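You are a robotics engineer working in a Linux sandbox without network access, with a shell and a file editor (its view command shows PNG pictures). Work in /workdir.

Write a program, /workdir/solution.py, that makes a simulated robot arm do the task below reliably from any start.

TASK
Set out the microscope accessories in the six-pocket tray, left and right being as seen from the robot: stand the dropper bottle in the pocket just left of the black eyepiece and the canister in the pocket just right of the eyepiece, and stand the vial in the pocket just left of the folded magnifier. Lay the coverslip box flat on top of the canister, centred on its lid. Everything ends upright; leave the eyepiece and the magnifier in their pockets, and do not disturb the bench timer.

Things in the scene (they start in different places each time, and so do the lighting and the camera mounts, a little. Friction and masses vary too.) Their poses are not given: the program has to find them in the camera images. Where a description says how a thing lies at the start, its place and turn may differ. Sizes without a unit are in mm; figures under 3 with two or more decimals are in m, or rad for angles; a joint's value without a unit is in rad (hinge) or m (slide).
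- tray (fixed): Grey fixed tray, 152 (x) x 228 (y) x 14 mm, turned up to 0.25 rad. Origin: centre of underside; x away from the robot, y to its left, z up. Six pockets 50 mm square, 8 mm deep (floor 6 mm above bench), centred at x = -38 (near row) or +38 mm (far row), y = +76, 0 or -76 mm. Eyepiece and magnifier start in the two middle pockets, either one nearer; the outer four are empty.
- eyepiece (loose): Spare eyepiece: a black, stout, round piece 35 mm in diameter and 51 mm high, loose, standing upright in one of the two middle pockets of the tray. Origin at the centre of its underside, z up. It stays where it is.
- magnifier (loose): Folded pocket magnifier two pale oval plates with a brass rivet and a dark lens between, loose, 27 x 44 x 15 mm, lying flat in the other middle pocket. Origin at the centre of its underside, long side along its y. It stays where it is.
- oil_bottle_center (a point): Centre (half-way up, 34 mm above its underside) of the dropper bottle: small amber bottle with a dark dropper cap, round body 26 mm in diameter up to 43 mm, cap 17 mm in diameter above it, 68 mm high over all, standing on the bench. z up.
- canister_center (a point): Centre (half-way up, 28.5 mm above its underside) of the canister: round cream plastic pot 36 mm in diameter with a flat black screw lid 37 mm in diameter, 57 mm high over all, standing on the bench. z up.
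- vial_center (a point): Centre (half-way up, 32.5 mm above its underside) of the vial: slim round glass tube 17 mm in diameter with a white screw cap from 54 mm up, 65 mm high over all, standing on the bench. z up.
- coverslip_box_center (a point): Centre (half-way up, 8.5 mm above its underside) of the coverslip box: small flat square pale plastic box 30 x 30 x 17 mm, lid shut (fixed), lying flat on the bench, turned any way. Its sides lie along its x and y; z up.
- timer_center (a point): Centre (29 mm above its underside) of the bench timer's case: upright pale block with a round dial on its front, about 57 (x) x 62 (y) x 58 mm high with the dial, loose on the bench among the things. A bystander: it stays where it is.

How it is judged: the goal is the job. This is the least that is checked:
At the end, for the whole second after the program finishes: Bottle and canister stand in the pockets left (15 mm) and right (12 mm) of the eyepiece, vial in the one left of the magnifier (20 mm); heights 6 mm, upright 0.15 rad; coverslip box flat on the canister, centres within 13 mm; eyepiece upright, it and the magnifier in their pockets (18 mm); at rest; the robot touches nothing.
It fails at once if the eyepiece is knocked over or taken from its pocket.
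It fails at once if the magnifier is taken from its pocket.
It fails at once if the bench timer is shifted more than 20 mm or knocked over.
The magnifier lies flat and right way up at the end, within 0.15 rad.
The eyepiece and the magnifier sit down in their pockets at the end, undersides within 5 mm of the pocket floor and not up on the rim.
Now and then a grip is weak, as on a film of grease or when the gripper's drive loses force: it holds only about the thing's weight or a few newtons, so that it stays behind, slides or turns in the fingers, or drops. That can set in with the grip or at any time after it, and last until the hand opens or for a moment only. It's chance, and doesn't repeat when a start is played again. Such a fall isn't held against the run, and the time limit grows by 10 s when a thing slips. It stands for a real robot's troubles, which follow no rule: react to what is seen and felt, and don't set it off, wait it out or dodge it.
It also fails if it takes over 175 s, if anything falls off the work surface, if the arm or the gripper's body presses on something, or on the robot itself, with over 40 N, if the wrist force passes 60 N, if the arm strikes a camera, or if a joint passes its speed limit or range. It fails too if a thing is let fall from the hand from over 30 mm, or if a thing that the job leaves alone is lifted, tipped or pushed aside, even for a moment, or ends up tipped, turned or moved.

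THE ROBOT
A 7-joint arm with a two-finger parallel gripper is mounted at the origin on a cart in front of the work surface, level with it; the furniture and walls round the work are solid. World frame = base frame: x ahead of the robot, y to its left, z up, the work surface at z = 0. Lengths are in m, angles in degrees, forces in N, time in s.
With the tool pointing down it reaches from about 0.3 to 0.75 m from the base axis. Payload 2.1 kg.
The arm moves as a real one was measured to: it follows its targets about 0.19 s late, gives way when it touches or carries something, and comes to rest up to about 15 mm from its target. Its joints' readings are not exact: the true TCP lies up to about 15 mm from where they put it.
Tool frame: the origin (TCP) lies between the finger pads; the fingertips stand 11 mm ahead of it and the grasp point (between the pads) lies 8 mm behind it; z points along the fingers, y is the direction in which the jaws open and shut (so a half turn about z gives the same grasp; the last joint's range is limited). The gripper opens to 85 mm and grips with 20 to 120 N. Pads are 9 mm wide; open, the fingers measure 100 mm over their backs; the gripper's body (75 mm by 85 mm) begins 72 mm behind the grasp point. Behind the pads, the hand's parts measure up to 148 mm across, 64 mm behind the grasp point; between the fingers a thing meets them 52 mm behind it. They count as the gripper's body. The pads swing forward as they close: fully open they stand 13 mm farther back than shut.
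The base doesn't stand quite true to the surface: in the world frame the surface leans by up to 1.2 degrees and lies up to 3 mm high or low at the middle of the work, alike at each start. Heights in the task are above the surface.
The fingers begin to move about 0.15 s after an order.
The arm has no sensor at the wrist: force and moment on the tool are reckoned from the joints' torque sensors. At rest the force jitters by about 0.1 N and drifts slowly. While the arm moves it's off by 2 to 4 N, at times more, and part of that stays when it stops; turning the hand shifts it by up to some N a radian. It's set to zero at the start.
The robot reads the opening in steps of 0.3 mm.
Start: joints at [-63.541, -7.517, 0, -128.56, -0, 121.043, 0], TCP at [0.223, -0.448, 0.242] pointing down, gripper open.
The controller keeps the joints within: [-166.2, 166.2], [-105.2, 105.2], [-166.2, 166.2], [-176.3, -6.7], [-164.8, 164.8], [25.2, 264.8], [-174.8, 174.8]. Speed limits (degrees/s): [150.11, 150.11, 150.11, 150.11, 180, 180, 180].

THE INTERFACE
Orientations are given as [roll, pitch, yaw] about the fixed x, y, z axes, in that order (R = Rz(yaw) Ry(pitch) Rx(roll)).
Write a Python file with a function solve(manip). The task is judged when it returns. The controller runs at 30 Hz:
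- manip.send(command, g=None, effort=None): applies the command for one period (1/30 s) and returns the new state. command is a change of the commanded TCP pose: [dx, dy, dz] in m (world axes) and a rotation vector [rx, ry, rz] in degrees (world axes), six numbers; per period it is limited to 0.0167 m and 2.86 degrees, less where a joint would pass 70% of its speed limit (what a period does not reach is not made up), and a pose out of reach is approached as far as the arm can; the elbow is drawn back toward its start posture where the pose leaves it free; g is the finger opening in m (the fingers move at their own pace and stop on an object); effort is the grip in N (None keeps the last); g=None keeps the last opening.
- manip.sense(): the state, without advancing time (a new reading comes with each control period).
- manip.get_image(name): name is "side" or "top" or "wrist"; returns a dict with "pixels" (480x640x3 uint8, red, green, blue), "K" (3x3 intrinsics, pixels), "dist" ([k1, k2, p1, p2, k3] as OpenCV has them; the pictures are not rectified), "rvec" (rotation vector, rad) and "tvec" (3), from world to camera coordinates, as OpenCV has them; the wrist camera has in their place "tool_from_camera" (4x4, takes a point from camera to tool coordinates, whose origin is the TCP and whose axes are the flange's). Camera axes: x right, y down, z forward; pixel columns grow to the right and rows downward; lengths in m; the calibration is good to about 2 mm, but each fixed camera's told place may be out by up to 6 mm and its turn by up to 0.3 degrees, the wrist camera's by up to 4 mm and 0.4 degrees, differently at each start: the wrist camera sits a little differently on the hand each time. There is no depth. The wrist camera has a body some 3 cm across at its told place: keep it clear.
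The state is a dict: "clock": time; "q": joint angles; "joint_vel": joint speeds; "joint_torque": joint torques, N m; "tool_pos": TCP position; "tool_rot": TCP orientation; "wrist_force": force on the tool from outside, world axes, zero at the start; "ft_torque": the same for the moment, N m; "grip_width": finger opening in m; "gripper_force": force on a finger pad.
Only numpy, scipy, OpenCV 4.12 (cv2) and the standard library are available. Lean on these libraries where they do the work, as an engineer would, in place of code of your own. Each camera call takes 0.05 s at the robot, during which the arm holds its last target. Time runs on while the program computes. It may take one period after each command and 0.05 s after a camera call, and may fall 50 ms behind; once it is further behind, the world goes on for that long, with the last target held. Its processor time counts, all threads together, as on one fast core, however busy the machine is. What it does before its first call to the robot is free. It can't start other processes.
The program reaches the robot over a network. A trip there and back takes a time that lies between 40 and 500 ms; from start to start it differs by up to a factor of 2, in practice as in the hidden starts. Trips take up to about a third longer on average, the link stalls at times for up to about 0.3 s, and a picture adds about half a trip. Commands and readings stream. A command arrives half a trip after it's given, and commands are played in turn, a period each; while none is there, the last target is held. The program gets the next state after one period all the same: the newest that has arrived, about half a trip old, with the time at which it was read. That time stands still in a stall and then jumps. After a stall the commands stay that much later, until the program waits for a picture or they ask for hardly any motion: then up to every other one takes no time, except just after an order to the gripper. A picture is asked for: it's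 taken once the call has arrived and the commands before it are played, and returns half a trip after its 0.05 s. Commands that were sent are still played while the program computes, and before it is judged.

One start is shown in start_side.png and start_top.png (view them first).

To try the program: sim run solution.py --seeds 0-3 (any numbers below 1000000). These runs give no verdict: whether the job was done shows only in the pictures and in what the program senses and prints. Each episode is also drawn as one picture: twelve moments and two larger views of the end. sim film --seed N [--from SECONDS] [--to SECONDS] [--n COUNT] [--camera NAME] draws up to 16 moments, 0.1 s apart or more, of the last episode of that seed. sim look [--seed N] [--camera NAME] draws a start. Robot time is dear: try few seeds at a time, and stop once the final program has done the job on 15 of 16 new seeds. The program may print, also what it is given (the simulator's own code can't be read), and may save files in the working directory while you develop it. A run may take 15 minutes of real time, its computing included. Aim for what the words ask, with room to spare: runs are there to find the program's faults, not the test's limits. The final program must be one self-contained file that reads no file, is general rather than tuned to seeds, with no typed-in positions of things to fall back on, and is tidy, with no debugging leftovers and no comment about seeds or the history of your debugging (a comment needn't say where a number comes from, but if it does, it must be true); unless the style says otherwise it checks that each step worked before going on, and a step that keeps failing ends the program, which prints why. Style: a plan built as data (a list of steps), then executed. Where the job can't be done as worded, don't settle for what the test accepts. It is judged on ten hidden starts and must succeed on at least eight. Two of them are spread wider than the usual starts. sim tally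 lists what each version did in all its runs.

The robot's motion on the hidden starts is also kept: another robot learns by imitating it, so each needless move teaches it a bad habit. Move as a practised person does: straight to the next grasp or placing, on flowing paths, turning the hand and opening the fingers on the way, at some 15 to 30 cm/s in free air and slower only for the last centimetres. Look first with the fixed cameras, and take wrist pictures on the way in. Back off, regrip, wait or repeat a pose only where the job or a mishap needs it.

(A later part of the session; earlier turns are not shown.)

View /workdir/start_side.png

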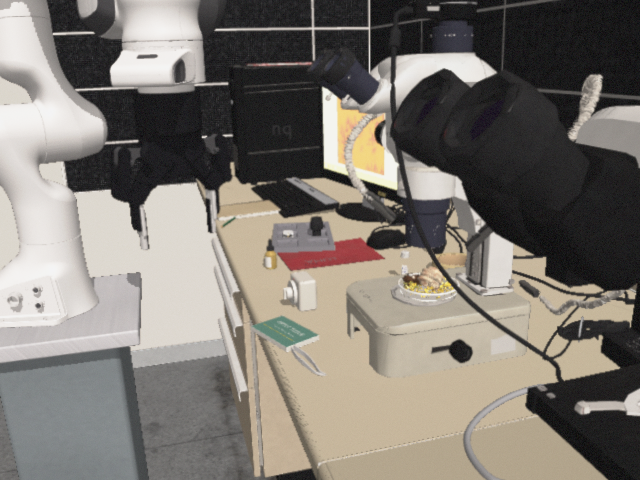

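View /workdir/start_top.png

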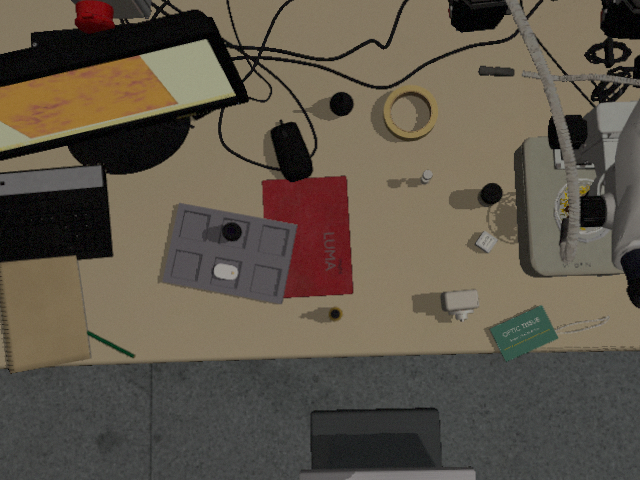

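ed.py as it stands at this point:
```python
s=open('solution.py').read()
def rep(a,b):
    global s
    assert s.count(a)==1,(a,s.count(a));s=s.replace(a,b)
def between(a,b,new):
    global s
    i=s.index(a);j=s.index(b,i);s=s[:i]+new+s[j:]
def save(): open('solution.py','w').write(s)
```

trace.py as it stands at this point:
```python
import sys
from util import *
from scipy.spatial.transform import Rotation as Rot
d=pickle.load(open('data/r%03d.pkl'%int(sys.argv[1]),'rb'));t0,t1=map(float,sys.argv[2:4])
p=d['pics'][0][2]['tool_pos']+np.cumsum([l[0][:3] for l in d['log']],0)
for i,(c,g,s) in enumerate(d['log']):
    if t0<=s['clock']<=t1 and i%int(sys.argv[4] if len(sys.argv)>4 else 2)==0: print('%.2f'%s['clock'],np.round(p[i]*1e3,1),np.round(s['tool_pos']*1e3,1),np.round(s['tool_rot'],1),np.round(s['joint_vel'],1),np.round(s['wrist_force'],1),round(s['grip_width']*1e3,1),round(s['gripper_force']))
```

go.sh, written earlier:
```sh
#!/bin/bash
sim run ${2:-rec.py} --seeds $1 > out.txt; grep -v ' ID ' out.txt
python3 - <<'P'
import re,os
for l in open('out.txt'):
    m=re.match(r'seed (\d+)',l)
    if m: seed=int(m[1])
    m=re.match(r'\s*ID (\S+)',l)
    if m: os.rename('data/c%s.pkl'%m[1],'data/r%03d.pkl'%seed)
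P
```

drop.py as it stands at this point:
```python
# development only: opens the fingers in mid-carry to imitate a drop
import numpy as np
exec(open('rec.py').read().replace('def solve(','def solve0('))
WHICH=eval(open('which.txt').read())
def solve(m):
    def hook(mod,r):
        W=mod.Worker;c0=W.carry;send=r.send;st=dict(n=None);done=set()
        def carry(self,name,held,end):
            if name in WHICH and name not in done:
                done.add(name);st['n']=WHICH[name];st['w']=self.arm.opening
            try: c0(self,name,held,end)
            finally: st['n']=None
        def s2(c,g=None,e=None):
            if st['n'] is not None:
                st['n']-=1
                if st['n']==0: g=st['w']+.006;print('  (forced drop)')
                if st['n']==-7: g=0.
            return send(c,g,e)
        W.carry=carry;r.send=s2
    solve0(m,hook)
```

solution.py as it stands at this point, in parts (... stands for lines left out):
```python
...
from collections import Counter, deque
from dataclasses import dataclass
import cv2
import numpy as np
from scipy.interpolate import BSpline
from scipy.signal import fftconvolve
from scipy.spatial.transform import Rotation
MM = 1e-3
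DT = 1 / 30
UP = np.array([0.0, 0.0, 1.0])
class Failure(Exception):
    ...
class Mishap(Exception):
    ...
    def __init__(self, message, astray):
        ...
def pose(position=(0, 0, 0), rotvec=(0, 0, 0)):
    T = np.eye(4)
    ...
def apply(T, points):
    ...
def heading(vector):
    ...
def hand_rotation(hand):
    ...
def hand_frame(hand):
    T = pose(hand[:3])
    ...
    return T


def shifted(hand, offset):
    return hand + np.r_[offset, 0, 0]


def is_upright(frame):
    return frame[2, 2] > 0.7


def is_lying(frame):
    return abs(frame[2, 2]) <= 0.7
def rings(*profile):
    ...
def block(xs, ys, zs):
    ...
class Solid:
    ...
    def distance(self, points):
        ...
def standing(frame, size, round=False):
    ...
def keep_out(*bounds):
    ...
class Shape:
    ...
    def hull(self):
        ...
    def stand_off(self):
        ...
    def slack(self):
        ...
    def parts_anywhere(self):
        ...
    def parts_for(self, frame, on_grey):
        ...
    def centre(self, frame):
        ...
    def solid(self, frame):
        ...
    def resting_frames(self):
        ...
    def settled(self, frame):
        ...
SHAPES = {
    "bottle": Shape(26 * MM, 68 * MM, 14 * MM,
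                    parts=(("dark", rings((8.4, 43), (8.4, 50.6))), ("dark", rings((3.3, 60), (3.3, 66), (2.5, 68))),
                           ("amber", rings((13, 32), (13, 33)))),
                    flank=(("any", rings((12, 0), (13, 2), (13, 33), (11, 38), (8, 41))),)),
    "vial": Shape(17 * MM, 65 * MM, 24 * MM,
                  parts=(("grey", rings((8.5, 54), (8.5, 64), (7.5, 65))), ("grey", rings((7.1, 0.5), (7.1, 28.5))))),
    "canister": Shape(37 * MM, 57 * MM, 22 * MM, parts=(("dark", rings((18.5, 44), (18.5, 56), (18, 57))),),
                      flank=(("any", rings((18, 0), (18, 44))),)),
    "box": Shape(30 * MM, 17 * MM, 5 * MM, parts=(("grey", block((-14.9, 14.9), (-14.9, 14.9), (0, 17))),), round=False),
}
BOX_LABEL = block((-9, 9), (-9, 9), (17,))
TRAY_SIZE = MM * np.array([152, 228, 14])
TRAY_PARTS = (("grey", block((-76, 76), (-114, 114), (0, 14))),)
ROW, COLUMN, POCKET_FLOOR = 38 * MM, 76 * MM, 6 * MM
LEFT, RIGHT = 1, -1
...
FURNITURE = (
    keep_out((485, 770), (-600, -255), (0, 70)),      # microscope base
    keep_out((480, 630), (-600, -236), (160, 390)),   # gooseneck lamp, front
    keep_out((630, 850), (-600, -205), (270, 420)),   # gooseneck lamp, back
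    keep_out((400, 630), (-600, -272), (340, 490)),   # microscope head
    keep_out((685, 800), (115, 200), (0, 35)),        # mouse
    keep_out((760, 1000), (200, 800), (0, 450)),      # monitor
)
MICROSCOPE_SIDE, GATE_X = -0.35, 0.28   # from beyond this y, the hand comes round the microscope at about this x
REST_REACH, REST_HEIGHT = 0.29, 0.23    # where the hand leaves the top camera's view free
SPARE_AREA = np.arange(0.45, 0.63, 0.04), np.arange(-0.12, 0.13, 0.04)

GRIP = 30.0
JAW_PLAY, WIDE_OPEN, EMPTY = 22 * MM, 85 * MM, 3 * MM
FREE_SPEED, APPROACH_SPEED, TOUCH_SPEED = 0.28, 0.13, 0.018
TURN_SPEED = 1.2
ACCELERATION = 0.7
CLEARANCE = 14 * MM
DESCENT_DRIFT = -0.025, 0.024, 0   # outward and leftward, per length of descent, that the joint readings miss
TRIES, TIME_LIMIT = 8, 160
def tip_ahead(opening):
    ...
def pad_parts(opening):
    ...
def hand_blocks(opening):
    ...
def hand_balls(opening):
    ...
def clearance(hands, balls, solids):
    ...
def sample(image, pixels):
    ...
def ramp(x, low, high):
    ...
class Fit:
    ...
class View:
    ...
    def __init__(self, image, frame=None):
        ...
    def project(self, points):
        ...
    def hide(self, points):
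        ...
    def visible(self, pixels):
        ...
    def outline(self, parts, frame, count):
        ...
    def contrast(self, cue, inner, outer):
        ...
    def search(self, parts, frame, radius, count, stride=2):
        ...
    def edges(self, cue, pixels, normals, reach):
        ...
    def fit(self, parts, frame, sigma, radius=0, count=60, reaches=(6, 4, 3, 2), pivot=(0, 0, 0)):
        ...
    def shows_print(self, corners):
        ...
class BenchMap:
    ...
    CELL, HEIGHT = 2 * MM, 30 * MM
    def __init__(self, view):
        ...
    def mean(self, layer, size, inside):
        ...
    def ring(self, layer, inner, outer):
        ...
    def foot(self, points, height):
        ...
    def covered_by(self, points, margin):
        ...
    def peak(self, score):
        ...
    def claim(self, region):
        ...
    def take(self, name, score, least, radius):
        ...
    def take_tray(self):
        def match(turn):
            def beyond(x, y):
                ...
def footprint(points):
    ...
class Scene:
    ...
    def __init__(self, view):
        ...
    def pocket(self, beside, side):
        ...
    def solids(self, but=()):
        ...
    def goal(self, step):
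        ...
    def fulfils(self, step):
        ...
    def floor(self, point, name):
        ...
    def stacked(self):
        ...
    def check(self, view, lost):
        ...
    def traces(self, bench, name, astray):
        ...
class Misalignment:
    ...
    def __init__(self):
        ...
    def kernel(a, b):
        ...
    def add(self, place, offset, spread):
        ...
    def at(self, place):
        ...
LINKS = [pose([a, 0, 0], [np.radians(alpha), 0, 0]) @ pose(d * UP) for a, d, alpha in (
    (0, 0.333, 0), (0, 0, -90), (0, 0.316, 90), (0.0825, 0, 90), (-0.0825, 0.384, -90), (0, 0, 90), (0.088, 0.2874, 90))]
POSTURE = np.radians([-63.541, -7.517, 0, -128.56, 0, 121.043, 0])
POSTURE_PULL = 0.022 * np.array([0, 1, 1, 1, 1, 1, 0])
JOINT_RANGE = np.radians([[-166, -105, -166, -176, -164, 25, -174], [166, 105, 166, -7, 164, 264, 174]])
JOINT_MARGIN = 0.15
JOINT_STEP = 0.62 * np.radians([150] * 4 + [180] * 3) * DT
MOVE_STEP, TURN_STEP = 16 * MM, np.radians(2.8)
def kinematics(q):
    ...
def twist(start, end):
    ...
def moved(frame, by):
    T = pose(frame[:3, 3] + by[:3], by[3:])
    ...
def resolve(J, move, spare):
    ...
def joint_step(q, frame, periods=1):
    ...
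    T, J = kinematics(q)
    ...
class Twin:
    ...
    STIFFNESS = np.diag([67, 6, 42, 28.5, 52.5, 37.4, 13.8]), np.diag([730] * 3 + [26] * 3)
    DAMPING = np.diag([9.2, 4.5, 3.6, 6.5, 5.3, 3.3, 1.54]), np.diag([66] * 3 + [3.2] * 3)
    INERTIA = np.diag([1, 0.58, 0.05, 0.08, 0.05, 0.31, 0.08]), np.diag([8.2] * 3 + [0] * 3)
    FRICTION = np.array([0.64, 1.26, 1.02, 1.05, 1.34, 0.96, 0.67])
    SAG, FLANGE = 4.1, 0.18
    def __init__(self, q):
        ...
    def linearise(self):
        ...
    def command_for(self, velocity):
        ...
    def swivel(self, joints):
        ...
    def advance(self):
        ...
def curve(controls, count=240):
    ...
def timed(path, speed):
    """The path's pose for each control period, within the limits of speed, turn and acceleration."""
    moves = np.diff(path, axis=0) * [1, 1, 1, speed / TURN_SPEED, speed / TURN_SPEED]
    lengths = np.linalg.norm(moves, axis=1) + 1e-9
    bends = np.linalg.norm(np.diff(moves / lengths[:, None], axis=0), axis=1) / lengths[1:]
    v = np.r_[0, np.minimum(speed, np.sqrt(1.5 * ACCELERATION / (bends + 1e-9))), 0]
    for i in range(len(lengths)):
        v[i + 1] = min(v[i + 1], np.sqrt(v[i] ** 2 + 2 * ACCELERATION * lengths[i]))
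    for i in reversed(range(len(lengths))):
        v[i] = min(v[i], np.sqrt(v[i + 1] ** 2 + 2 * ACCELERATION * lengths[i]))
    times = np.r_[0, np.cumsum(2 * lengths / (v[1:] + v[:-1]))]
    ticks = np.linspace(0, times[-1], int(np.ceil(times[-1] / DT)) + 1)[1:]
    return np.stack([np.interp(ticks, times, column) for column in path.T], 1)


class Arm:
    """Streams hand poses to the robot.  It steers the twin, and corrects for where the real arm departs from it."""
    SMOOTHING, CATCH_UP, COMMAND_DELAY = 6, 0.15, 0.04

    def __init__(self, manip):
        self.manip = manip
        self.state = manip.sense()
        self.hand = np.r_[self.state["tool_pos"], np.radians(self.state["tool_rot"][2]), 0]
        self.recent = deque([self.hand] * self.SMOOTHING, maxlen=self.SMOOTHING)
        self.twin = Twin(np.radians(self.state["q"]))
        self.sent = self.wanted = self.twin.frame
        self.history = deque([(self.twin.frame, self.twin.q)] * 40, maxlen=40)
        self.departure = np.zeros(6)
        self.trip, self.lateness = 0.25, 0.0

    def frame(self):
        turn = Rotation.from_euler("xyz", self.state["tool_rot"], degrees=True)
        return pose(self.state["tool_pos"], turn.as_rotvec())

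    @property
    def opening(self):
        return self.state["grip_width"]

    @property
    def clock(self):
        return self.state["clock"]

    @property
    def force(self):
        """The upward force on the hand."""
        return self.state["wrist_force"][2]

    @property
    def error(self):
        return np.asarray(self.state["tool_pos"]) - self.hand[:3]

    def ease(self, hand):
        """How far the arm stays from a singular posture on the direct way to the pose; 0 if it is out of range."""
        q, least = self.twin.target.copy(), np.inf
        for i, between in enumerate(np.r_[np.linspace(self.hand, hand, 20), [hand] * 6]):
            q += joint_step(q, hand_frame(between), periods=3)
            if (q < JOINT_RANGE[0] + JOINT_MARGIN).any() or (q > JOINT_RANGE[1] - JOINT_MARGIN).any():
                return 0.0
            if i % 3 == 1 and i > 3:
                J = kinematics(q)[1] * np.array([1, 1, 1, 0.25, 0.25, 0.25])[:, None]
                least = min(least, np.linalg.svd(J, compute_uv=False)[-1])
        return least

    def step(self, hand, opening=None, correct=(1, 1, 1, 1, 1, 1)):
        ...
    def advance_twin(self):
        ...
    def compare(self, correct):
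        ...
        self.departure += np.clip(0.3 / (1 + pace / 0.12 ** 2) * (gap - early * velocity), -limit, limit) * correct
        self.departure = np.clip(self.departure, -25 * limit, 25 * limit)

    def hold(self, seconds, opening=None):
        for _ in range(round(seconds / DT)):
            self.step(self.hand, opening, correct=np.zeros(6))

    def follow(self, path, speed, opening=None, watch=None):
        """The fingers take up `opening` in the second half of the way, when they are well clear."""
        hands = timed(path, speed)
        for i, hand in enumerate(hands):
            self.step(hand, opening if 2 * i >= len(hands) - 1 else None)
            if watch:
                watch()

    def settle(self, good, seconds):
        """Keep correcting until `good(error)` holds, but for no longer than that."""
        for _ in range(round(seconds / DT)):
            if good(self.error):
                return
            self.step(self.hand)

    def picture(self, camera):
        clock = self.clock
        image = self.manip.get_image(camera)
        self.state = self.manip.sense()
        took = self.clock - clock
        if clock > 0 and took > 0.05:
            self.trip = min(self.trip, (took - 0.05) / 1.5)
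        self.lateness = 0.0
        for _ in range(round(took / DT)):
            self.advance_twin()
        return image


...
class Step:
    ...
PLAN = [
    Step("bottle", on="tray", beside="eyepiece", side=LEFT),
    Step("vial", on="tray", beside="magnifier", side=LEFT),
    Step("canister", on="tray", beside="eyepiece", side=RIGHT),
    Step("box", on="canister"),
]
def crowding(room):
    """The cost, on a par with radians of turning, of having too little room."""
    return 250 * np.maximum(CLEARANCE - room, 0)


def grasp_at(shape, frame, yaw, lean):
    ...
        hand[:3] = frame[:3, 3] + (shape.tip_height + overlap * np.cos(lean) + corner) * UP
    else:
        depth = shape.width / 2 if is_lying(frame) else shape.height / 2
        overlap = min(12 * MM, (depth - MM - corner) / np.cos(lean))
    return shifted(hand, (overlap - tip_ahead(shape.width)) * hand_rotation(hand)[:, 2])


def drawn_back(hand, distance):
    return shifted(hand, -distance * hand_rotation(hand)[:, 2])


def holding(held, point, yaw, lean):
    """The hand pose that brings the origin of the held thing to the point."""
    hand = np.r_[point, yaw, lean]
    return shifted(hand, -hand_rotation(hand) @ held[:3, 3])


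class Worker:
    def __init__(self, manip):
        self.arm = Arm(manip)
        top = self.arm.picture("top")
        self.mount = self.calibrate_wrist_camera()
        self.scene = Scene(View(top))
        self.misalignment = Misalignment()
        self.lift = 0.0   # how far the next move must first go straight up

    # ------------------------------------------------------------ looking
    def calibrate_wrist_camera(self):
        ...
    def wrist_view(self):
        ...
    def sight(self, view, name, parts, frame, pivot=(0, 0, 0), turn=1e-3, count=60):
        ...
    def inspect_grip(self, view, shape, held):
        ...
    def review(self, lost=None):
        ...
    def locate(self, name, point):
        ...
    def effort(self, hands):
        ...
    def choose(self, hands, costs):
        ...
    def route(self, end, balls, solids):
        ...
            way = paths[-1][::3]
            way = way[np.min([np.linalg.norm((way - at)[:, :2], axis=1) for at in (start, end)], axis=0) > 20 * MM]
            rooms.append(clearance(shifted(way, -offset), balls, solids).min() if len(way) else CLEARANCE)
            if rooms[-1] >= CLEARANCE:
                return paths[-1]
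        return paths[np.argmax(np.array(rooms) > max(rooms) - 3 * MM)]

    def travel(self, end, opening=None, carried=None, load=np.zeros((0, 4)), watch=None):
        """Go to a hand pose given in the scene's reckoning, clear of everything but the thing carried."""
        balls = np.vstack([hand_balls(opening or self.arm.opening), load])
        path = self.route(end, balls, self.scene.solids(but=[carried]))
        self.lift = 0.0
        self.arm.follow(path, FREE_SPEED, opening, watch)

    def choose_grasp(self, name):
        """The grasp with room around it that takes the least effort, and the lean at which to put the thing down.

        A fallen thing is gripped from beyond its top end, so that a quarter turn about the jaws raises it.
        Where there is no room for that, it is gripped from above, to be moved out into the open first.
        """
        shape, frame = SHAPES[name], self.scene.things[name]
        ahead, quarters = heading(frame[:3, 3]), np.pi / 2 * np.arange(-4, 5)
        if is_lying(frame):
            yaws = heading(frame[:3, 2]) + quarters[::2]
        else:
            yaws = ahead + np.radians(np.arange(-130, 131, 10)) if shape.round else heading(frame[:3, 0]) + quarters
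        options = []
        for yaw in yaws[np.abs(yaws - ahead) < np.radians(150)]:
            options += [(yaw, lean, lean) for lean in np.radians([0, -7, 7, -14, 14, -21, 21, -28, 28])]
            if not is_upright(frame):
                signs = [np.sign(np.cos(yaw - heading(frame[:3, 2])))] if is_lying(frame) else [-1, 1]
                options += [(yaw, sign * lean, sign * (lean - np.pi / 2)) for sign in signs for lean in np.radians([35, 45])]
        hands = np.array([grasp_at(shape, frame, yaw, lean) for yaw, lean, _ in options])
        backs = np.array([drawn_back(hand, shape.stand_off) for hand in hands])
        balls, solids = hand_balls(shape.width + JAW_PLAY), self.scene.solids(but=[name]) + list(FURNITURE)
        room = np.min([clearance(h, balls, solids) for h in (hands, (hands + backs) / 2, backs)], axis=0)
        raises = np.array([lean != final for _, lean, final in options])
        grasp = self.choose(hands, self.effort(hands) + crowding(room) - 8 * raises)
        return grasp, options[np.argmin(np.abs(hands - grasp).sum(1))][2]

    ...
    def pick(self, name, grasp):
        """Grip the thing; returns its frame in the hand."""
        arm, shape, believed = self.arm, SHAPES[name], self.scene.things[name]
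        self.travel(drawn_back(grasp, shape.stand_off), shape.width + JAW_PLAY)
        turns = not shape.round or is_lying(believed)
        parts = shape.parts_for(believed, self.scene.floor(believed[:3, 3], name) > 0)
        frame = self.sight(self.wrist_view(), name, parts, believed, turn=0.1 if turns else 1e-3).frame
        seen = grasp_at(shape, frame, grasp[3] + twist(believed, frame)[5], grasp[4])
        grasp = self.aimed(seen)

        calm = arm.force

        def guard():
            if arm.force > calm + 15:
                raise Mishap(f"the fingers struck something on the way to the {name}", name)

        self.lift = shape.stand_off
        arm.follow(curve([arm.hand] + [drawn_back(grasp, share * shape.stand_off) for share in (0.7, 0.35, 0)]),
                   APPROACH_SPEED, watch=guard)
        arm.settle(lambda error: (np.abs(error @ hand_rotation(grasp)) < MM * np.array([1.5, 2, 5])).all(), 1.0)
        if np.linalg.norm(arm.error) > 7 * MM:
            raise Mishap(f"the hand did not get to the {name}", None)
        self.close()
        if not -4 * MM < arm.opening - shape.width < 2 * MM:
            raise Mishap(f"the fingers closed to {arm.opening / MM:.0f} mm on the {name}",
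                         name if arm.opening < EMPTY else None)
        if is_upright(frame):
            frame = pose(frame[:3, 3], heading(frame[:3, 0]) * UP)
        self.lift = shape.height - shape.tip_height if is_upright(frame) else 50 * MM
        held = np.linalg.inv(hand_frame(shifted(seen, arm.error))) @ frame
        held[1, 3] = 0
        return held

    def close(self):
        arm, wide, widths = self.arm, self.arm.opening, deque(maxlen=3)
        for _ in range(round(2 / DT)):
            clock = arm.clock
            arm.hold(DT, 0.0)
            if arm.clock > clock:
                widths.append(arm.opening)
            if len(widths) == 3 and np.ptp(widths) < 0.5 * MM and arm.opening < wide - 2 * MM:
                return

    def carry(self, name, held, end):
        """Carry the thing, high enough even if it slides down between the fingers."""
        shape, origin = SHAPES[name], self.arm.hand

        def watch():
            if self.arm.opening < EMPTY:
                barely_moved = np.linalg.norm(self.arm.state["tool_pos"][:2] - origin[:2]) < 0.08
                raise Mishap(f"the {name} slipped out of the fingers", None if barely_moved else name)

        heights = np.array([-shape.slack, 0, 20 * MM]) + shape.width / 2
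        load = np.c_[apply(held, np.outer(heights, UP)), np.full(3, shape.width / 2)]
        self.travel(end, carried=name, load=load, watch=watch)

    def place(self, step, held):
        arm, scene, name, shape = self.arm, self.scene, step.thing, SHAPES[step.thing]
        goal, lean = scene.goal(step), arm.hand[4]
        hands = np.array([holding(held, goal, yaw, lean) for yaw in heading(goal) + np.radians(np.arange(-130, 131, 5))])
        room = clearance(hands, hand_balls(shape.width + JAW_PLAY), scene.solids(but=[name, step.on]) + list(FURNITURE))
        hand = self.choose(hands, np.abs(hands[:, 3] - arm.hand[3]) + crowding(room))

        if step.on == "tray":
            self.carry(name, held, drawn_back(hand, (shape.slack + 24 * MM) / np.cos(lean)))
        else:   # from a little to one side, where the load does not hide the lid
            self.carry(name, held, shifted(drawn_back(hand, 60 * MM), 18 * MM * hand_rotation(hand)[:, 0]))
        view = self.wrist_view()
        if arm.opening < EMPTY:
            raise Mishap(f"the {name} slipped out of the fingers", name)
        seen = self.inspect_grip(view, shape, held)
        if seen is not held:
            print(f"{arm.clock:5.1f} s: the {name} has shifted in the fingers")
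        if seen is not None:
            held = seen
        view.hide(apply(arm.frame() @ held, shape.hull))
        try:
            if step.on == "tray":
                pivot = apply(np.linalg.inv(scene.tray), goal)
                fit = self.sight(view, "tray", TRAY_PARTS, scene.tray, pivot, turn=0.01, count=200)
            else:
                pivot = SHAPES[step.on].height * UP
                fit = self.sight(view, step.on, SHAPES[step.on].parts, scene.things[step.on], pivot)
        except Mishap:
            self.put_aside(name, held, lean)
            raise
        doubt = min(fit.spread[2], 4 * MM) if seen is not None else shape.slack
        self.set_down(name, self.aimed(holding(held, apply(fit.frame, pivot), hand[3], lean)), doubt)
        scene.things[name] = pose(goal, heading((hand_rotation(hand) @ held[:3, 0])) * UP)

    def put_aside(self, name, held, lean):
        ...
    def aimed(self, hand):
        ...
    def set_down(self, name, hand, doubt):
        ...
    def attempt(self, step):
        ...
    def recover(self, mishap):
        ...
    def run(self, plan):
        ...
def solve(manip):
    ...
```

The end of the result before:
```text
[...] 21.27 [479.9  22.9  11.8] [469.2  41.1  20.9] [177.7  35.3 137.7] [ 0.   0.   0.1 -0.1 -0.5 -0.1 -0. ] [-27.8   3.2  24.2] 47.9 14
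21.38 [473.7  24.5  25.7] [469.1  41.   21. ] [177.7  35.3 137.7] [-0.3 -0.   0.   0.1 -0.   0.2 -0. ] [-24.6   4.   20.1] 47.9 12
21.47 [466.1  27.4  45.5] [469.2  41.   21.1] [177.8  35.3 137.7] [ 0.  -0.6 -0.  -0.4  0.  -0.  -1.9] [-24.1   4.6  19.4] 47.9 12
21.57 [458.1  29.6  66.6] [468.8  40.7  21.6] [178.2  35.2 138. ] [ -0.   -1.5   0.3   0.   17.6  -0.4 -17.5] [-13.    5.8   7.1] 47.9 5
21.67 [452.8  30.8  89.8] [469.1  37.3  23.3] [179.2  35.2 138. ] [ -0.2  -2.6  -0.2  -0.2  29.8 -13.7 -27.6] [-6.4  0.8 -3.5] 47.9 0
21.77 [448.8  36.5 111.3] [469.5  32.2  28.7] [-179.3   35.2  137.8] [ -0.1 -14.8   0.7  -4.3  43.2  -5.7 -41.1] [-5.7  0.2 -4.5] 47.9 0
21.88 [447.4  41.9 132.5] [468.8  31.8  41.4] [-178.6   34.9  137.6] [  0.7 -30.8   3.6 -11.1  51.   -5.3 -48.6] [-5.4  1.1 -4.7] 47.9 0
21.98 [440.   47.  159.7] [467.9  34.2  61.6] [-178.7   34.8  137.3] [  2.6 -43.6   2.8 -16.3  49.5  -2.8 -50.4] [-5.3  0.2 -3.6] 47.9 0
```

```bash
cd /workdir && cp solution.py v2.py && cat > e.py <<'E'
from ed import *
rep('''        self.trip, self.lateness = 0.25, 0.0
''','''        self.trip, self.lateness = 0.25, 0.0
        self.calm = np.asarray(self.state["wrist_force"])   # the force read at the last picture, in free air
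''')
rep('''    @property
    def error(self):
        return np.asarray(self.state["tool_pos"]) - self.hand[:3]
''','''    @property
    def error(self):
        return np.asarray(self.state["tool_pos"]) - self.hand[:3]

    def struck(self):
        return np.linalg.norm(self.state["wrist_force"] - self.calm) > STRIKE
''')
rep("GRIP = 30.0\n","GRIP, STRIKE = 30.0, 12.0\n")
rep("for i, between in enumerate(np.r_[np.linspace(self.hand, hand, 20), [hand] * 6]):\n            q += joint_step(q, hand_frame(between), periods=3)",
    "for i, station in enumerate(np.r_[np.linspace(self.hand, hand, 20), [hand] * 6]):\n            q += joint_step(q, hand_frame(station), periods=3)")
between('    def follow(self, path','    def picture(self','''    def follow(self, path, speed, opening=None, unless=None):
        """Returns whether the end was reached.  The fingers take up `opening` half-way, when they are well clear."""
        hands = timed(path, speed)
        for i, hand in enumerate(hands):
            self.step(hand, opening if 2 * i >= len(hands) - 1 else None)
            if unless and unless():
                return False
        return True

    def settle(self, done, seconds):
        """Keep correcting until `done()`, but for no longer than that."""
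        for _ in range(round(seconds / DT)):
            if done():
                return
            self.step(self.hand)

    def give_way(self):
        """Take the pressure off what the hand has struck."""
        self.hand = drawn_back(shifted(self.hand, self.error), 2 * MM)
        self.hold(0.6)

''')
rep('''        self.lateness = 0.0
        for _''','''        self.lateness, self.calm = 0.0, np.asarray(self.state["wrist_force"])
        for _''')
rep('''    return 250 * np.maximum(CLEARANCE - room, 0)''','''    return 250 * np.maximum(CLEARANCE - room, 0) + 1500 * np.maximum(3 * MM - room, 0)''')
rep('''def drawn_back(hand, distance):
    return shifted(hand, -distance * hand_rotation(hand)[:, 2])


''','')
rep('''def is_upright(frame):''','''def drawn_back(hand, distance):
    return shifted(hand, -distance * hand_rotation(hand)[:, 2])


def is_upright(frame):''')
rep('''        self.lift = 0.0   # how far the next move must first go straight up
''','''        self.lift = 0.0     # how far the next move must first go straight up
        self.blocked = []   # grasps on the way to which the fingers struck something
''')
between('    def travel(self','    def choose_grasp','''    def travel(self, end, opening=None, carried=None, load=np.zeros((0, 4)), unless=None):
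        """Go to a hand pose given in the scene's reckoning, clear of everything but the thing carried."""
        balls = np.vstack([hand_balls(opening or self.arm.opening), load])
        path = self.route(end, balls, self.scene.solids(but=[carried]))
        self.lift = 0.0
        return self.arm.follow(path, FREE_SPEED, opening, unless)

''')
rep('''        room = np.min([clearance(h, balls, solids) for h in (hands, (hands + backs) / 2, backs)], axis=0)
        raises = np.array([lean != final for _, lean, final in options])
        grasp = self.choose(hands, self.effort(hands) + crowding(room) - 8 * raises)
''','''        room = np.min([clearance(way, balls, solids) for way in np.linspace(hands, backs, 5)], axis=0)
        raises = np.array([lean != final for _, lean, final in options])
        costs = self.effort(hands) + crowding(room) - 8 * raises
        for blocked in self.blocked:
            costs += 20 * (np.abs(hands - blocked) < [0.03, 0.03, 0.03, 0.4, 0.3]).all(1)
        grasp = self.choose(hands, costs)
''')
between('''        grasp = self.aimed(seen)
''','''        self.close()
''','''        miss = self.approach(self.aimed(seen), shape.stand_off)
        if np.linalg.norm(miss) > (shape.width / 2 + 2 * MM if is_lying(frame) else 7 * MM):
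            self.blocked.append(grasp)
            raise Mishap(f"the fingers did not get round the {name}", None)
''')
rep("hand_frame(shifted(seen, arm.error))","hand_frame(shifted(seen, miss))")
rep('''    def close(self):
''','''    def approach(self, grasp, stand_off):
        """Move the open fingers in along their own line; returns by how much they miss the grasp."""
        arm, play = self.arm, MM * np.array([1.5, 2, 5])
        self.lift = stand_off
        path = curve([arm.hand] + [drawn_back(grasp, share * stand_off) for share in (0.7, 0.35, 0)])
        if arm.follow(path, APPROACH_SPEED, unless=arm.struck):
            arm.settle(lambda: arm.struck() or (np.abs(arm.error @ hand_rotation(grasp)) < play).all(), 1.0)
        if arm.struck():
            print(f"{arm.clock:5.1f} s: the fingers struck something")
            arm.give_way()
        return arm.state["tool_pos"] - grasp[:3]

    def close(self):
''')
between('    def carry(self','    def place(self','''    def carry(self, name, held, end):
        """Carry the thing, high enough even if it slides down between the fingers; returns its frame in the hand."""
        arm, shape, origin, width = self.arm, SHAPES[name], self.arm.hand, self.arm.opening
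        heights = np.array([-shape.slack, 0, 20 * MM]) + shape.width / 2
        load = np.c_[apply(held, np.outer(heights, UP)), np.full(3, shape.width / 2)]
        if self.travel(end, carried=name, load=load, unless=lambda: arm.opening < width - 5 * MM):
            return held
        barely_moved = np.linalg.norm(arm.state["tool_pos"][:2] - origin[:2]) < 0.08
        arm.hold(0.5)
        if arm.opening < shape.width / 2:
            raise Mishap(f"the {name} slipped out of the fingers", None if barely_moved else name)
        print(f"{arm.clock:5.1f} s: the {name} now hangs by a narrower part")
        self.lift = shape.slack
        return self.carry(name, held @ pose(-shape.slack * UP), shifted(end, shape.slack * UP))

''')
rep('''            self.carry(name, held, drawn_back(hand, (shape.slack + 24 * MM) / np.cos(lean)))
''','''            hover = drawn_back(hand, (shape.slack + 24 * MM) / np.cos(lean))
''')
rep('''            self.carry(name, held, shifted(drawn_back(hand, 60 * MM), 18 * MM * hand_rotation(hand)[:, 0]))
''','''            hover = shifted(drawn_back(hand, 60 * MM), 18 * MM * hand_rotation(hand)[:, 0])
        held = self.carry(name, held, hover)
''')
save()
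E
python3 e.py && sed -i 's/try: c0(self/try: return c0(self/' drop.py && python3 - <<'E'
import pickle,numpy as np,glob
# how far does the force stray from its value at the last picture during nominal approaches?
for f in sorted(glob.glob('data/r0*.pkl')):
    d=pickle.load(open(f,'rb'));out=[]
    for n,i,s,_ in d['pics'][2:]:
        if n!='wrist':continue
        m=0
        for c,g,r in d['log'][i:i+70]:
            if g is not None and g==0: out.append(round(m,1));break
            if g: break
            m=max(m,np.linalg.norm(np.array(r['wrist_force'])-s['wrist_force']))
    print(f,out)
E
```

```text
data/r000.pkl [np.float64(1.7), np.float64(1.7), np.float64(2.7), np.float64(1.9)]
data/r001.pkl [np.float64(3.6), np.float64(2.3), np.float64(2.0), np.float64(1.7)]
data/r002.pkl [np.float64(2.3), np.float64(2.2), np.float64(1.6), np.float64(2.5)]
data/r003.pkl [np.float64(3.0), np.float64(2.4), np.float64(2.0), np.float64(2.0)]
data/r004.pkl [np.float64(2.3), np.float64(2.1), np.float64(1.8), np.float64(1.8)]
data/r005.pkl [np.float64(3.0), np.float64(3.0), np.float64(2.1), np.float64(2.6)]
data/r006.pkl [np.float64(2.5), 0, np.float64(2.2), 0, np.float64(2.8), 0, np.float64(1.7), 0]
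data/r007.pkl [np.float64(2.3), 0, np.float64(2.7), 0, np.float64(2.7), 0, np.float64(2.1), 0]
data/r008.pkl [np.float64(1.8), np.float64(1.9), np.float64(2.2), np.float64(2.4), np.float64(2.0), np.float64(2.0), np.float64(2.8), np.float64(2.1), np.float64(1.7), np.float64(2.2), np.float64(2.2), np.float64(1.8), np.float64(2.5), np.float64(2.2)]
data/r009.pkl [np.float64(2.7)]
```

```bash
cd /workdir && sed -i 's/GRIP, STRIKE = 30.0, 12.0/GRIP, STRIKE = 30.0, 9.0/' solution.py && echo "{'bottle':26,'vial':2,'canister':8,'box':2}" > which.txt && ./go.sh 9-10 drop.py
```

```text
seed 9: ran (75.06 s, 1.25 s of it while the program computed)
  peaks (forces smoothed over 0.04 s; joint_speed as a share of its limit): {'wrist_N': 15.1, 'joint_speed': 0.62}
  printed:
      (forced drop)
      7.4 s: the bottle slipped out of the fingers
     12.6 s: found the bottle fallen over
     20.0 s: put the fallen bottle down in the open
     28.1 s: put the fallen bottle down in the open
     35.4 s: the bottle has shifted in the fingers
     37.1 s: placed the bottle
      (forced drop)
     45.0 s: the vial has shifted in the fingers
     46.1 s: placed the vial
      (forced drop)
     52.0 s: the canister slipped out of the fingers
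     56.9 s: the canister has shifted in the fingers
     58.4 s: placed the canister
      (forced drop)
     63.6 s: the box slipped out of the fingers
     71.1 s: placed the box
    Done: the top camera shows everything in its place.
seed 10: ran (67.69 s, 1.61 s of it while the program computed)
  peaks (forces smoothed over 0.04 s; joint_speed as a share of its limit): {'wrist_N': 6.38, 'joint_speed': 0.62}
  printed:
      (forced drop)
      7.9 s: the bottle slipped out of the fingers
     13.3 s: found the bottle fallen over
     22.0 s: put the fallen bottle down in the open
     30.4 s: placed the bottle
      (forced drop)
     37.6 s: the vial has shifted in the fingers
     39.1 s: placed the vial
      (forced drop)
     44.7 s: the canister slipped out of the fingers
     51.2 s: placed the canister
      (forced drop)
     56.1 s: the box slipped out of the fingers
     63.5 s: placed the box
    Done: the top camera shows everything in its place.
seed 9 drawn, picture: /workdir/pics/film_34_9.png
seed 10 drawn, picture: /workdir/pics/film_34_10.png
2 run
```

View /workdir/pics/film_34_9.png

```bash
cd /workdir && cat show.py; python3 trace.py 9 35 58 6 | cut -c1-200 | awk '{print}' | sed -E 's/\[[^]]*\] \[([^]]*)\] \[([^]]*)\] \[[^]]*\]/[\1] [\2]/'
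```

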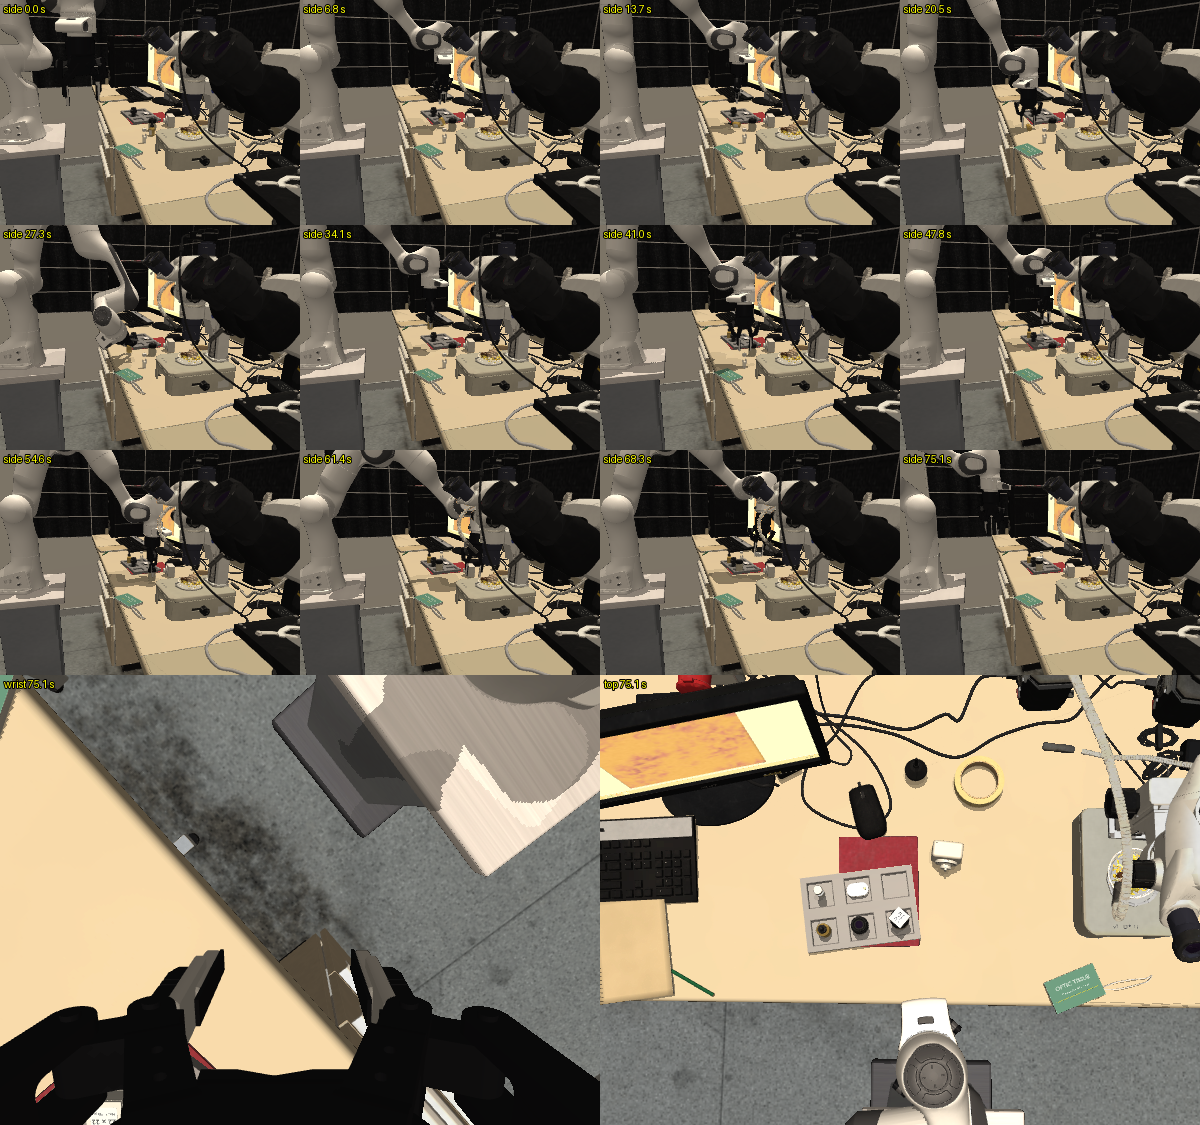

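```text
import sys
from util import *
import solution as S
def overlay(d,i,hid=True):
    n,k,s,im=d['pics'][i];o=im['pixels'][:,:,::-1].copy()
    for j,F,H,parts,f0,f,sup in d['fits']:
        if j!=i or (n=='wrist' and F[2,3]>1): continue
        v=S.View(im,F)
        if H is not None and hid: cv2.drawContours(o,cv2.findContours(H,cv2.RETR_LIST,cv2.CHAIN_APPROX_NONE)[0],-1,(255,100,0))
        for c,rim,N in v.outline(parts,f,60):
            for p in v.project(rim)[0]:
                if 0<p[0]<639 and 0<p[1]<479: cv2.circle(o,(int(round(p[0])),int(round(p[1]))),1,(0,255,0) if sup>.4 else (0,0,255),-1)
    cv2.putText(o,'%d %.1f'%(i,s['clock']),(5,20),0,.6,(0,255,255));return o
def sheet(ims,w=3,f='pics/a.png'):
    ims=ims+[0*ims[0]]*(-len(ims)%w);cv2.imwrite(f,np.vstack([np.hstack(ims[i:i+w]) for i in range(0,len(ims),w)]))
if __name__=='__main__':
    d=pickle.load(open('data/r%03d.pkl'%int(sys.argv[1]),'rb'));a=int(sys.argv[2]) if len(sys.argv)>2 else 2
    sheet([overlay(d,i) for i in range(a,min(a+9,len(d['pics'])))])
35.52 [508.7 227.8  81. ] [179.8   0.2   0.7] [-0.7  1.8 -2.1] 24.7 29
35.73 [508.8 227.9  81. ] [179.8   0.2   0.7] [-0.8  1.7 -2.4] 24.7 29
35.92 [508.5 231.6  74.8] [180.   -0.3   0.6] [-1.6  2.4 -1. ] 24.7 29
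36.12 [503.1 237.5  52.1] [-179.9   -0.1    0.6] [-0.8  2.9 -2.5] 24.7 29
36.32 [501.7 236.9  38.9] [-179.9    0.2    0.5] [-1.1  3.1 -1.8] 24.7 29
36.52 [502.7 235.8  35.7] [-179.9    0.1    0.4] [-1.5  3.1 -0.6] 24.7 29
36.73 [502.3 236.4  31.3] [-180.     0.1    0.5] [-1.8  3.3 -1.4] 24.7 29
36.92 [503.  236.9  30.8] [-180.    -0.1    0.5] [-2.1  2.7  1.9] 24.7 30
37.12 [503.7 237.1  30.8] [-180.    -0.2    0.6] [-2.3  2.6  3.1] 24.7 30
37.32 [503.  236.7  31.3] [-179.9   -0.     0.7] [-1.6  3.4 -0.8] 47.6 0
37.52 [501.8 236.3  35.6] [180.    0.2   0.8] [-0.8  3.3 -2.4] 47.9 0
37.73 [502.  236.4  63.7] [180.    0.1   0.7] [-0.9  4.  -2.1] 47.9 0
37.92 [503.4 231.9  88.8] [-179.9   -0.4   -0.7] [ 0.   3.4 -1.5] 47.9 0
38.12 [501.5 203.2  97.7] [179.9  -0.9  -7.9] [-0.5  2.8 -0.7] 47.9 0
38.33 [498.5 165.1  99.6] [179.9  -1.4 -17.4] [ 0.4  2.3 -1.8] 47.9 0
38.52 [496.2 126.9 101.2] [179.8  -2.1 -27.2] [-0.4  1.  -1.2] 47.9 0
38.73 [493.9  88.3 102.6] [179.8  -2.9 -37. ] [-0.4  0.8 -1.3] 47.9 0
38.92 [491.5  49.9 103.3] [179.8  -3.7 -46.9] [ 0.2  1.6 -1.1] 39.1 0
39.12 [489.1  11.6 103.7] [179.8  -4.4 -56.8] [ 0.7  0.4 -0.8] 39.1 0
39.33 [487.4 -27.1 104. ] [179.9  -5.2 -66.5] [ 0.9 -0.9 -1.2] 39.1 0
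39.52 [485.  -67.5 103.3] [179.8  -5.8 -75.8] [-1.6  0.1 -0.8] 39.1 0
39.73 [ 483.5 -111.9  102.2] [179.8  -6.4 -83.9] [-0.6  0.3 -1.2] 39.1 0
39.92 [ 481.2 -160.6  100.7] [179.8  -6.9 -89. ] [-1.8 -1.5 -1.3] 39.1 0
40.12 [ 479.2 -188.7   94.3] [179.8  -6.9 -90.8] [-1.1 -3.  -0.8] 39.1 0
40.61 [ 478.6 -192.    91.5] [179.7  -6.8 -90.9] [-1.2 -1.9  0. ] 39.1 0
40.81 [ 478.4 -192.4   91.5] [179.8  -6.8 -90.9] [-1.3 -1.4 -0.5] 39.1 0
41.01 [ 478.  -194.    83.8] [-179.8   -7.   -91.5] [-1.5 -2.9  0.5] 39.1 0
41.21 [ 475.4 -195.1   58.9] [-179.9   -7.   -91.5] [-0.3 -2.1  0. ] 39.1 0
41.41 [ 473.7 -197.7   36. ] [179.8  -7.  -91.5] [-1.2 -2.2 -2.1] 39.1 0
41.61 [ 473.9 -197.6   32.2] [179.8  -7.  -91.4] [-1.4 -1.5 -1.1] 39.1 0
41.80 [ 474.5 -197.7   32.6] [179.9  -6.9 -91.4] [-1.5 -1.3 -1.4] 28.2 0
42.01 [ 474.8 -198.1   32.7] [179.9  -6.9 -91.4] [-1.7 -1.6 -1.5] 16.2 31
42.21 [ 474.7 -198.2   32.6] [179.9  -7.  -91.4] [-2.  -1.5 -0.7] 16.2 31
42.41 [ 474.9 -197.3   37.8] [179.8  -7.  -91.4] [-2.  -2.  -2.6] 22.1 0
42.61 [ 475.6 -193.2   68.5] [179.9  -6.9 -91.5] [-1.8 -2.3 -2.4] 15.3 21
42.81 [ 477.6 -184.2  108.2] [-179.7   -6.9  -91.5] [-1.1 -2.7 -1.1] 14.4 32
43.01 [ 485.4 -147.3  123.5] [-179.7   -6.9  -91.6] [-0.7 -2.5 -0.2] 14.4 32
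43.21 [497.9 -91.8 123.5] [-180.    -6.9  -91.4] [-0.7 -1.6 -1.9] 14.4 32
43.41 [511.1 -38.6 122.6] [179.9  -6.9 -91.4] [-1.6 -1.5 -0.7] 14.4 32
43.60 [523.5  12.5 122.6] [179.8  -6.9 -91.4] [-0.9 -2.6 -2.4] 14.4 32
43.80 [536.2  66.4 122.9] [179.9  -6.9 -91.4] [-1.8 -2.3 -1.1] 14.4 32
44.01 [549.2 122.6 123.4] [179.9  -6.9 -91.4] [-0.2 -3.  -2.4] 14.4 32
44.21 [561.9 176.5 123.7] [179.9  -6.9 -91.4] [-1.1 -2.2 -1.6] 14.4 32
44.41 [573.9 226.1 117.2] [180.   -6.9 -91.4] [ 0.1 -1.5 -0.3] 14.4 32
44.61 [578.2 247.5  97.4] [179.8  -7.  -91.5] [-0.2 -0.8 -1.6] 14.4 32
45.17 [579.  249.2  92.1] [179.8  -7.2 -91.4] [-0.3 -1.1 -1.1] 14.4 32
45.38 [579.1 249.3  92.2] [179.9  -7.2 -91.5] [-0.1 -1.4 -1.2] 14.4 32
45.58 [581.  248.5  86.7] [-179.8   -7.1  -91.5] [-0.4 -1.4 -0.7] 14.4 32
45.77 [580.4 247.5  76.1] [-179.9   -7.1  -91.5] [-2.2 -2.8 10. ] 14.4 34
45.98 [581.  248.2  76.1] [-179.8   -7.   -91.5] [-1.2 -2.7  3.5] 14.4 33
46.17 [581.3 248.3  76.1] [-179.7   -7.   -91.4] [-0.3 -2.3 -0. ] 17.1 3
46.37 [580.3 248.3  76.2] [-179.9   -7.   -91.4] [-0.4 -1.9  0.3] 39.1 0
46.57 [579.4 249.3  80.8] [179.8  -7.1 -91.4] [ 0.  -2.4 -1.5] 39.1 0
46.77 [581.1 253.4 105.7] [180.   -7.  -91.4] [-0.8 -1.7 -1.5] 39.1 0
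46.98 [580.7 242.9 120.9] [-179.7   -6.6  -87.8] [-0.6 -0.1 -0.5] 39.1 0
47.17 [577.  210.1 124.7] [-179.9   -6.   -79.3] [-0.3 -1.2  0.1] 39.1 0
47.38 [573.6 176.5 127.1] [179.9  -5.1 -69.4] [-0.1  0.1 -0.6] 39.1 0
47.57 [570.5 147.3 128.8] [179.9  -4.2 -58.9] [-0.7 -1.1 -0.1] 39.1 0
47.77 [567.6 118.  129.7] [180.   -3.2 -47.5] [-0.3  1.4 -1.1] 50.0 0
47.98 [565.   88.1 130.3] [-180.    -2.3  -35.5] [ 0.7  0.8 -1.2] 59.1 0
48.17 [563.   57.6 130.8] [180.   -1.6 -24.8] [0.1 1.8 0. ] 59.1 0
48.38 [560.3  19.  131.2] [179.9  -0.8 -14.3] [-0.9  2.5 -0.6] 59.1 0
48.58 [557.4 -24.3 127.2] [-180.    -0.4   -8.2] [-0.8  2.3 -0.2] 59.1 0
48.77 [554.8 -51.9 101.2] [-180.    -0.2   -6. ] [-2.3  0.2 -2.2] 59.1 0
48.98 [553.2 -55.8  84.3] [180.    0.1  -5.5] [-1.9  1.3 -2. ] 59.1 0
49.47 [553.3 -55.9  83.9] [180.    0.1  -5.5] [-1.8  1.3 -1.2] 59.1 0
49.67 [553.8 -57.2  82.1] [180.   -0.1  -5.3] [-1.5  1.1  0.1] 59.1 0
49.87 [552.3 -58.3  62.2] [179.9  -0.2  -5.1] [-1.3  2.3 -0.5] 59.1 0
50.06 [550.8 -58.6  37.7] [179.9   0.1  -5.1] [-1.6  2.2 -0.7] 59.1 0
50.27 [549.8 -58.6  29.8] [179.9   0.3  -5.1] [-2.  2.  0.] 59.1 0
50.47 [550.6 -58.7  30.3] [179.9   0.2  -5.1] [-1.8  2.  -0.6] 51.7 0
50.66 [551.3 -58.7  30.8] [179.9   0.1  -5.1] [-2.   2.2 -1.3] 35.9 30
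50.86 [551.2 -58.5  30.6] [179.9   0.1  -5.1] [-2.   2.3 -1.4] 35.9 30
51.07 [551.  -58.3  32.8] [179.9   0.2  -5.1] [-1.8  2.1 -2.7] 35.9 30
51.26 [551.  -58.1  55.4] [180.    0.2  -5.1] [-1.4  1.7 -2.6] 41.2 0
51.46 [551.5 -51.6  87.1] [-179.9   -0.3   -5.4] [-0.5  0.9  0.4] 40.6 0
51.67 [543.8 -12.4  91.8] [-180.    -0.2   -5.4] [-0.9  1.2 -0.3] 9.7 0
51.87 [533.6  36.6  90. ] [180.  -0.  -5.] [-2.3  4.8 -2. ] 0.0 0
52.07 [532.6  38.   89.9] [180.   -0.   -5.3] [-1.1  1.5 -0.6] 0.0 0
52.27 [532.7  37.7  89.9] [180.   -0.   -5.3] [-1.2  1.8 -0.8] 0.0 0
52.47 [532.7  37.7  89.9] [180.   -0.   -5.3] [-1.2  2.  -0.9] 17.1 0
52.67 [532.7  37.1  89.9] [180.   -0.   -5.2] [-1.5  2.8 -0.6] 40.0 0
52.86 [535.8  22.2  89.3] [179.9   0.   -4.8] [-1.5  4.3 -1.9] 40.0 0
53.07 [545.  -20.2  89.1] [180.    0.1  -4.9] [-1.   1.5 -1.3] 47.3 0
53.27 [552.3 -55.2  87.8] [180.    0.   -5.2] [-0.5  1.2 -2.1] 59.1 0
53.76 [553.2 -60.8  84.2] [180.    0.2  -5. ] [-0.6  2.1 -2.3] 59.1 0
53.95 [553.2 -60.8  84.2] [180.    0.2  -5. ] [-0.7  2.2 -2.4] 59.1 0
54.16 [553.6 -57.9  79.7] [180.   -0.1  -5.2] [-1.4  1.3  0. ] 59.1 0
54.36 [552.2 -50.4  57.6] [180.   -0.1  -5.1] [-1.2  3.5 -1. ] 59.1 0
54.56 [550.8 -49.2  34.9] [180.    0.1  -5. ] [-0.4  2.6 -1.4] 59.1 0
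54.75 [550.5 -48.9  30.8] [180.    0.2  -5. ] [-0.7  2.1 -0.6] 59.1 0
54.96 [551.3 -48.9  31.2] [180.    0.1  -5. ] [-0.9  2.  -0.8] 46.7 0
55.16 [552.  -49.   31.7] [180.    0.1  -5. ] [-1.   2.  -1.6] 35.9 30
55.36 [551.9 -49.   31.5] [180.    0.1  -5. ] [-0.9  1.9 -0.9] 35.9 30
55.56 [551.5 -48.9  35.3] [180.    0.2  -5. ] [-0.9  1.9 -2.8] 35.9 30
55.76 [551.5 -48.7  63.2] [-180.     0.1   -5. ] [-0.3  2.9 -2.3] 35.9 30
55.96 [550.7 -38.5  89.4] [-180.    -0.2   -5.3] [-0.6  0.  -0.3] 35.9 30
56.15 [541.5   2.   90.4] [179.9  -0.1  -5.2] [ 0.1  1.9 -2.7] 35.9 30
56.36 [529.6  56.2  89. ] [179.9   0.   -5. ] [-1.5  3.  -1.8] 35.9 30
56.56 [523.7  79.8  89.3] [179.9   0.1  -5. ] [-1.2  2.8 -2.7] 35.9 30
57.05 [523.3  81.1  89.3] [179.9   0.1  -5.1] [-1.1  1.6 -2.6] 35.9 30
57.25 [523.5  81.3  89.1] [180.    0.1  -5.1] [-1.2  1.4 -2. ] 35.9 30
57.45 [523.4  83.7  76.2] [-179.9   -0.1   -5.2] [-0.9  1.3 -0.4] 35.9 30
57.65 [521.4  84.3  51.4] [180.    0.1  -5.2] [-1.8  2.1 -2.3] 35.9 30
57.84 [520.9  84.   41.7] [180.    0.2  -5.2] [-1.5  2.4 -1.5] 35.9 30
```

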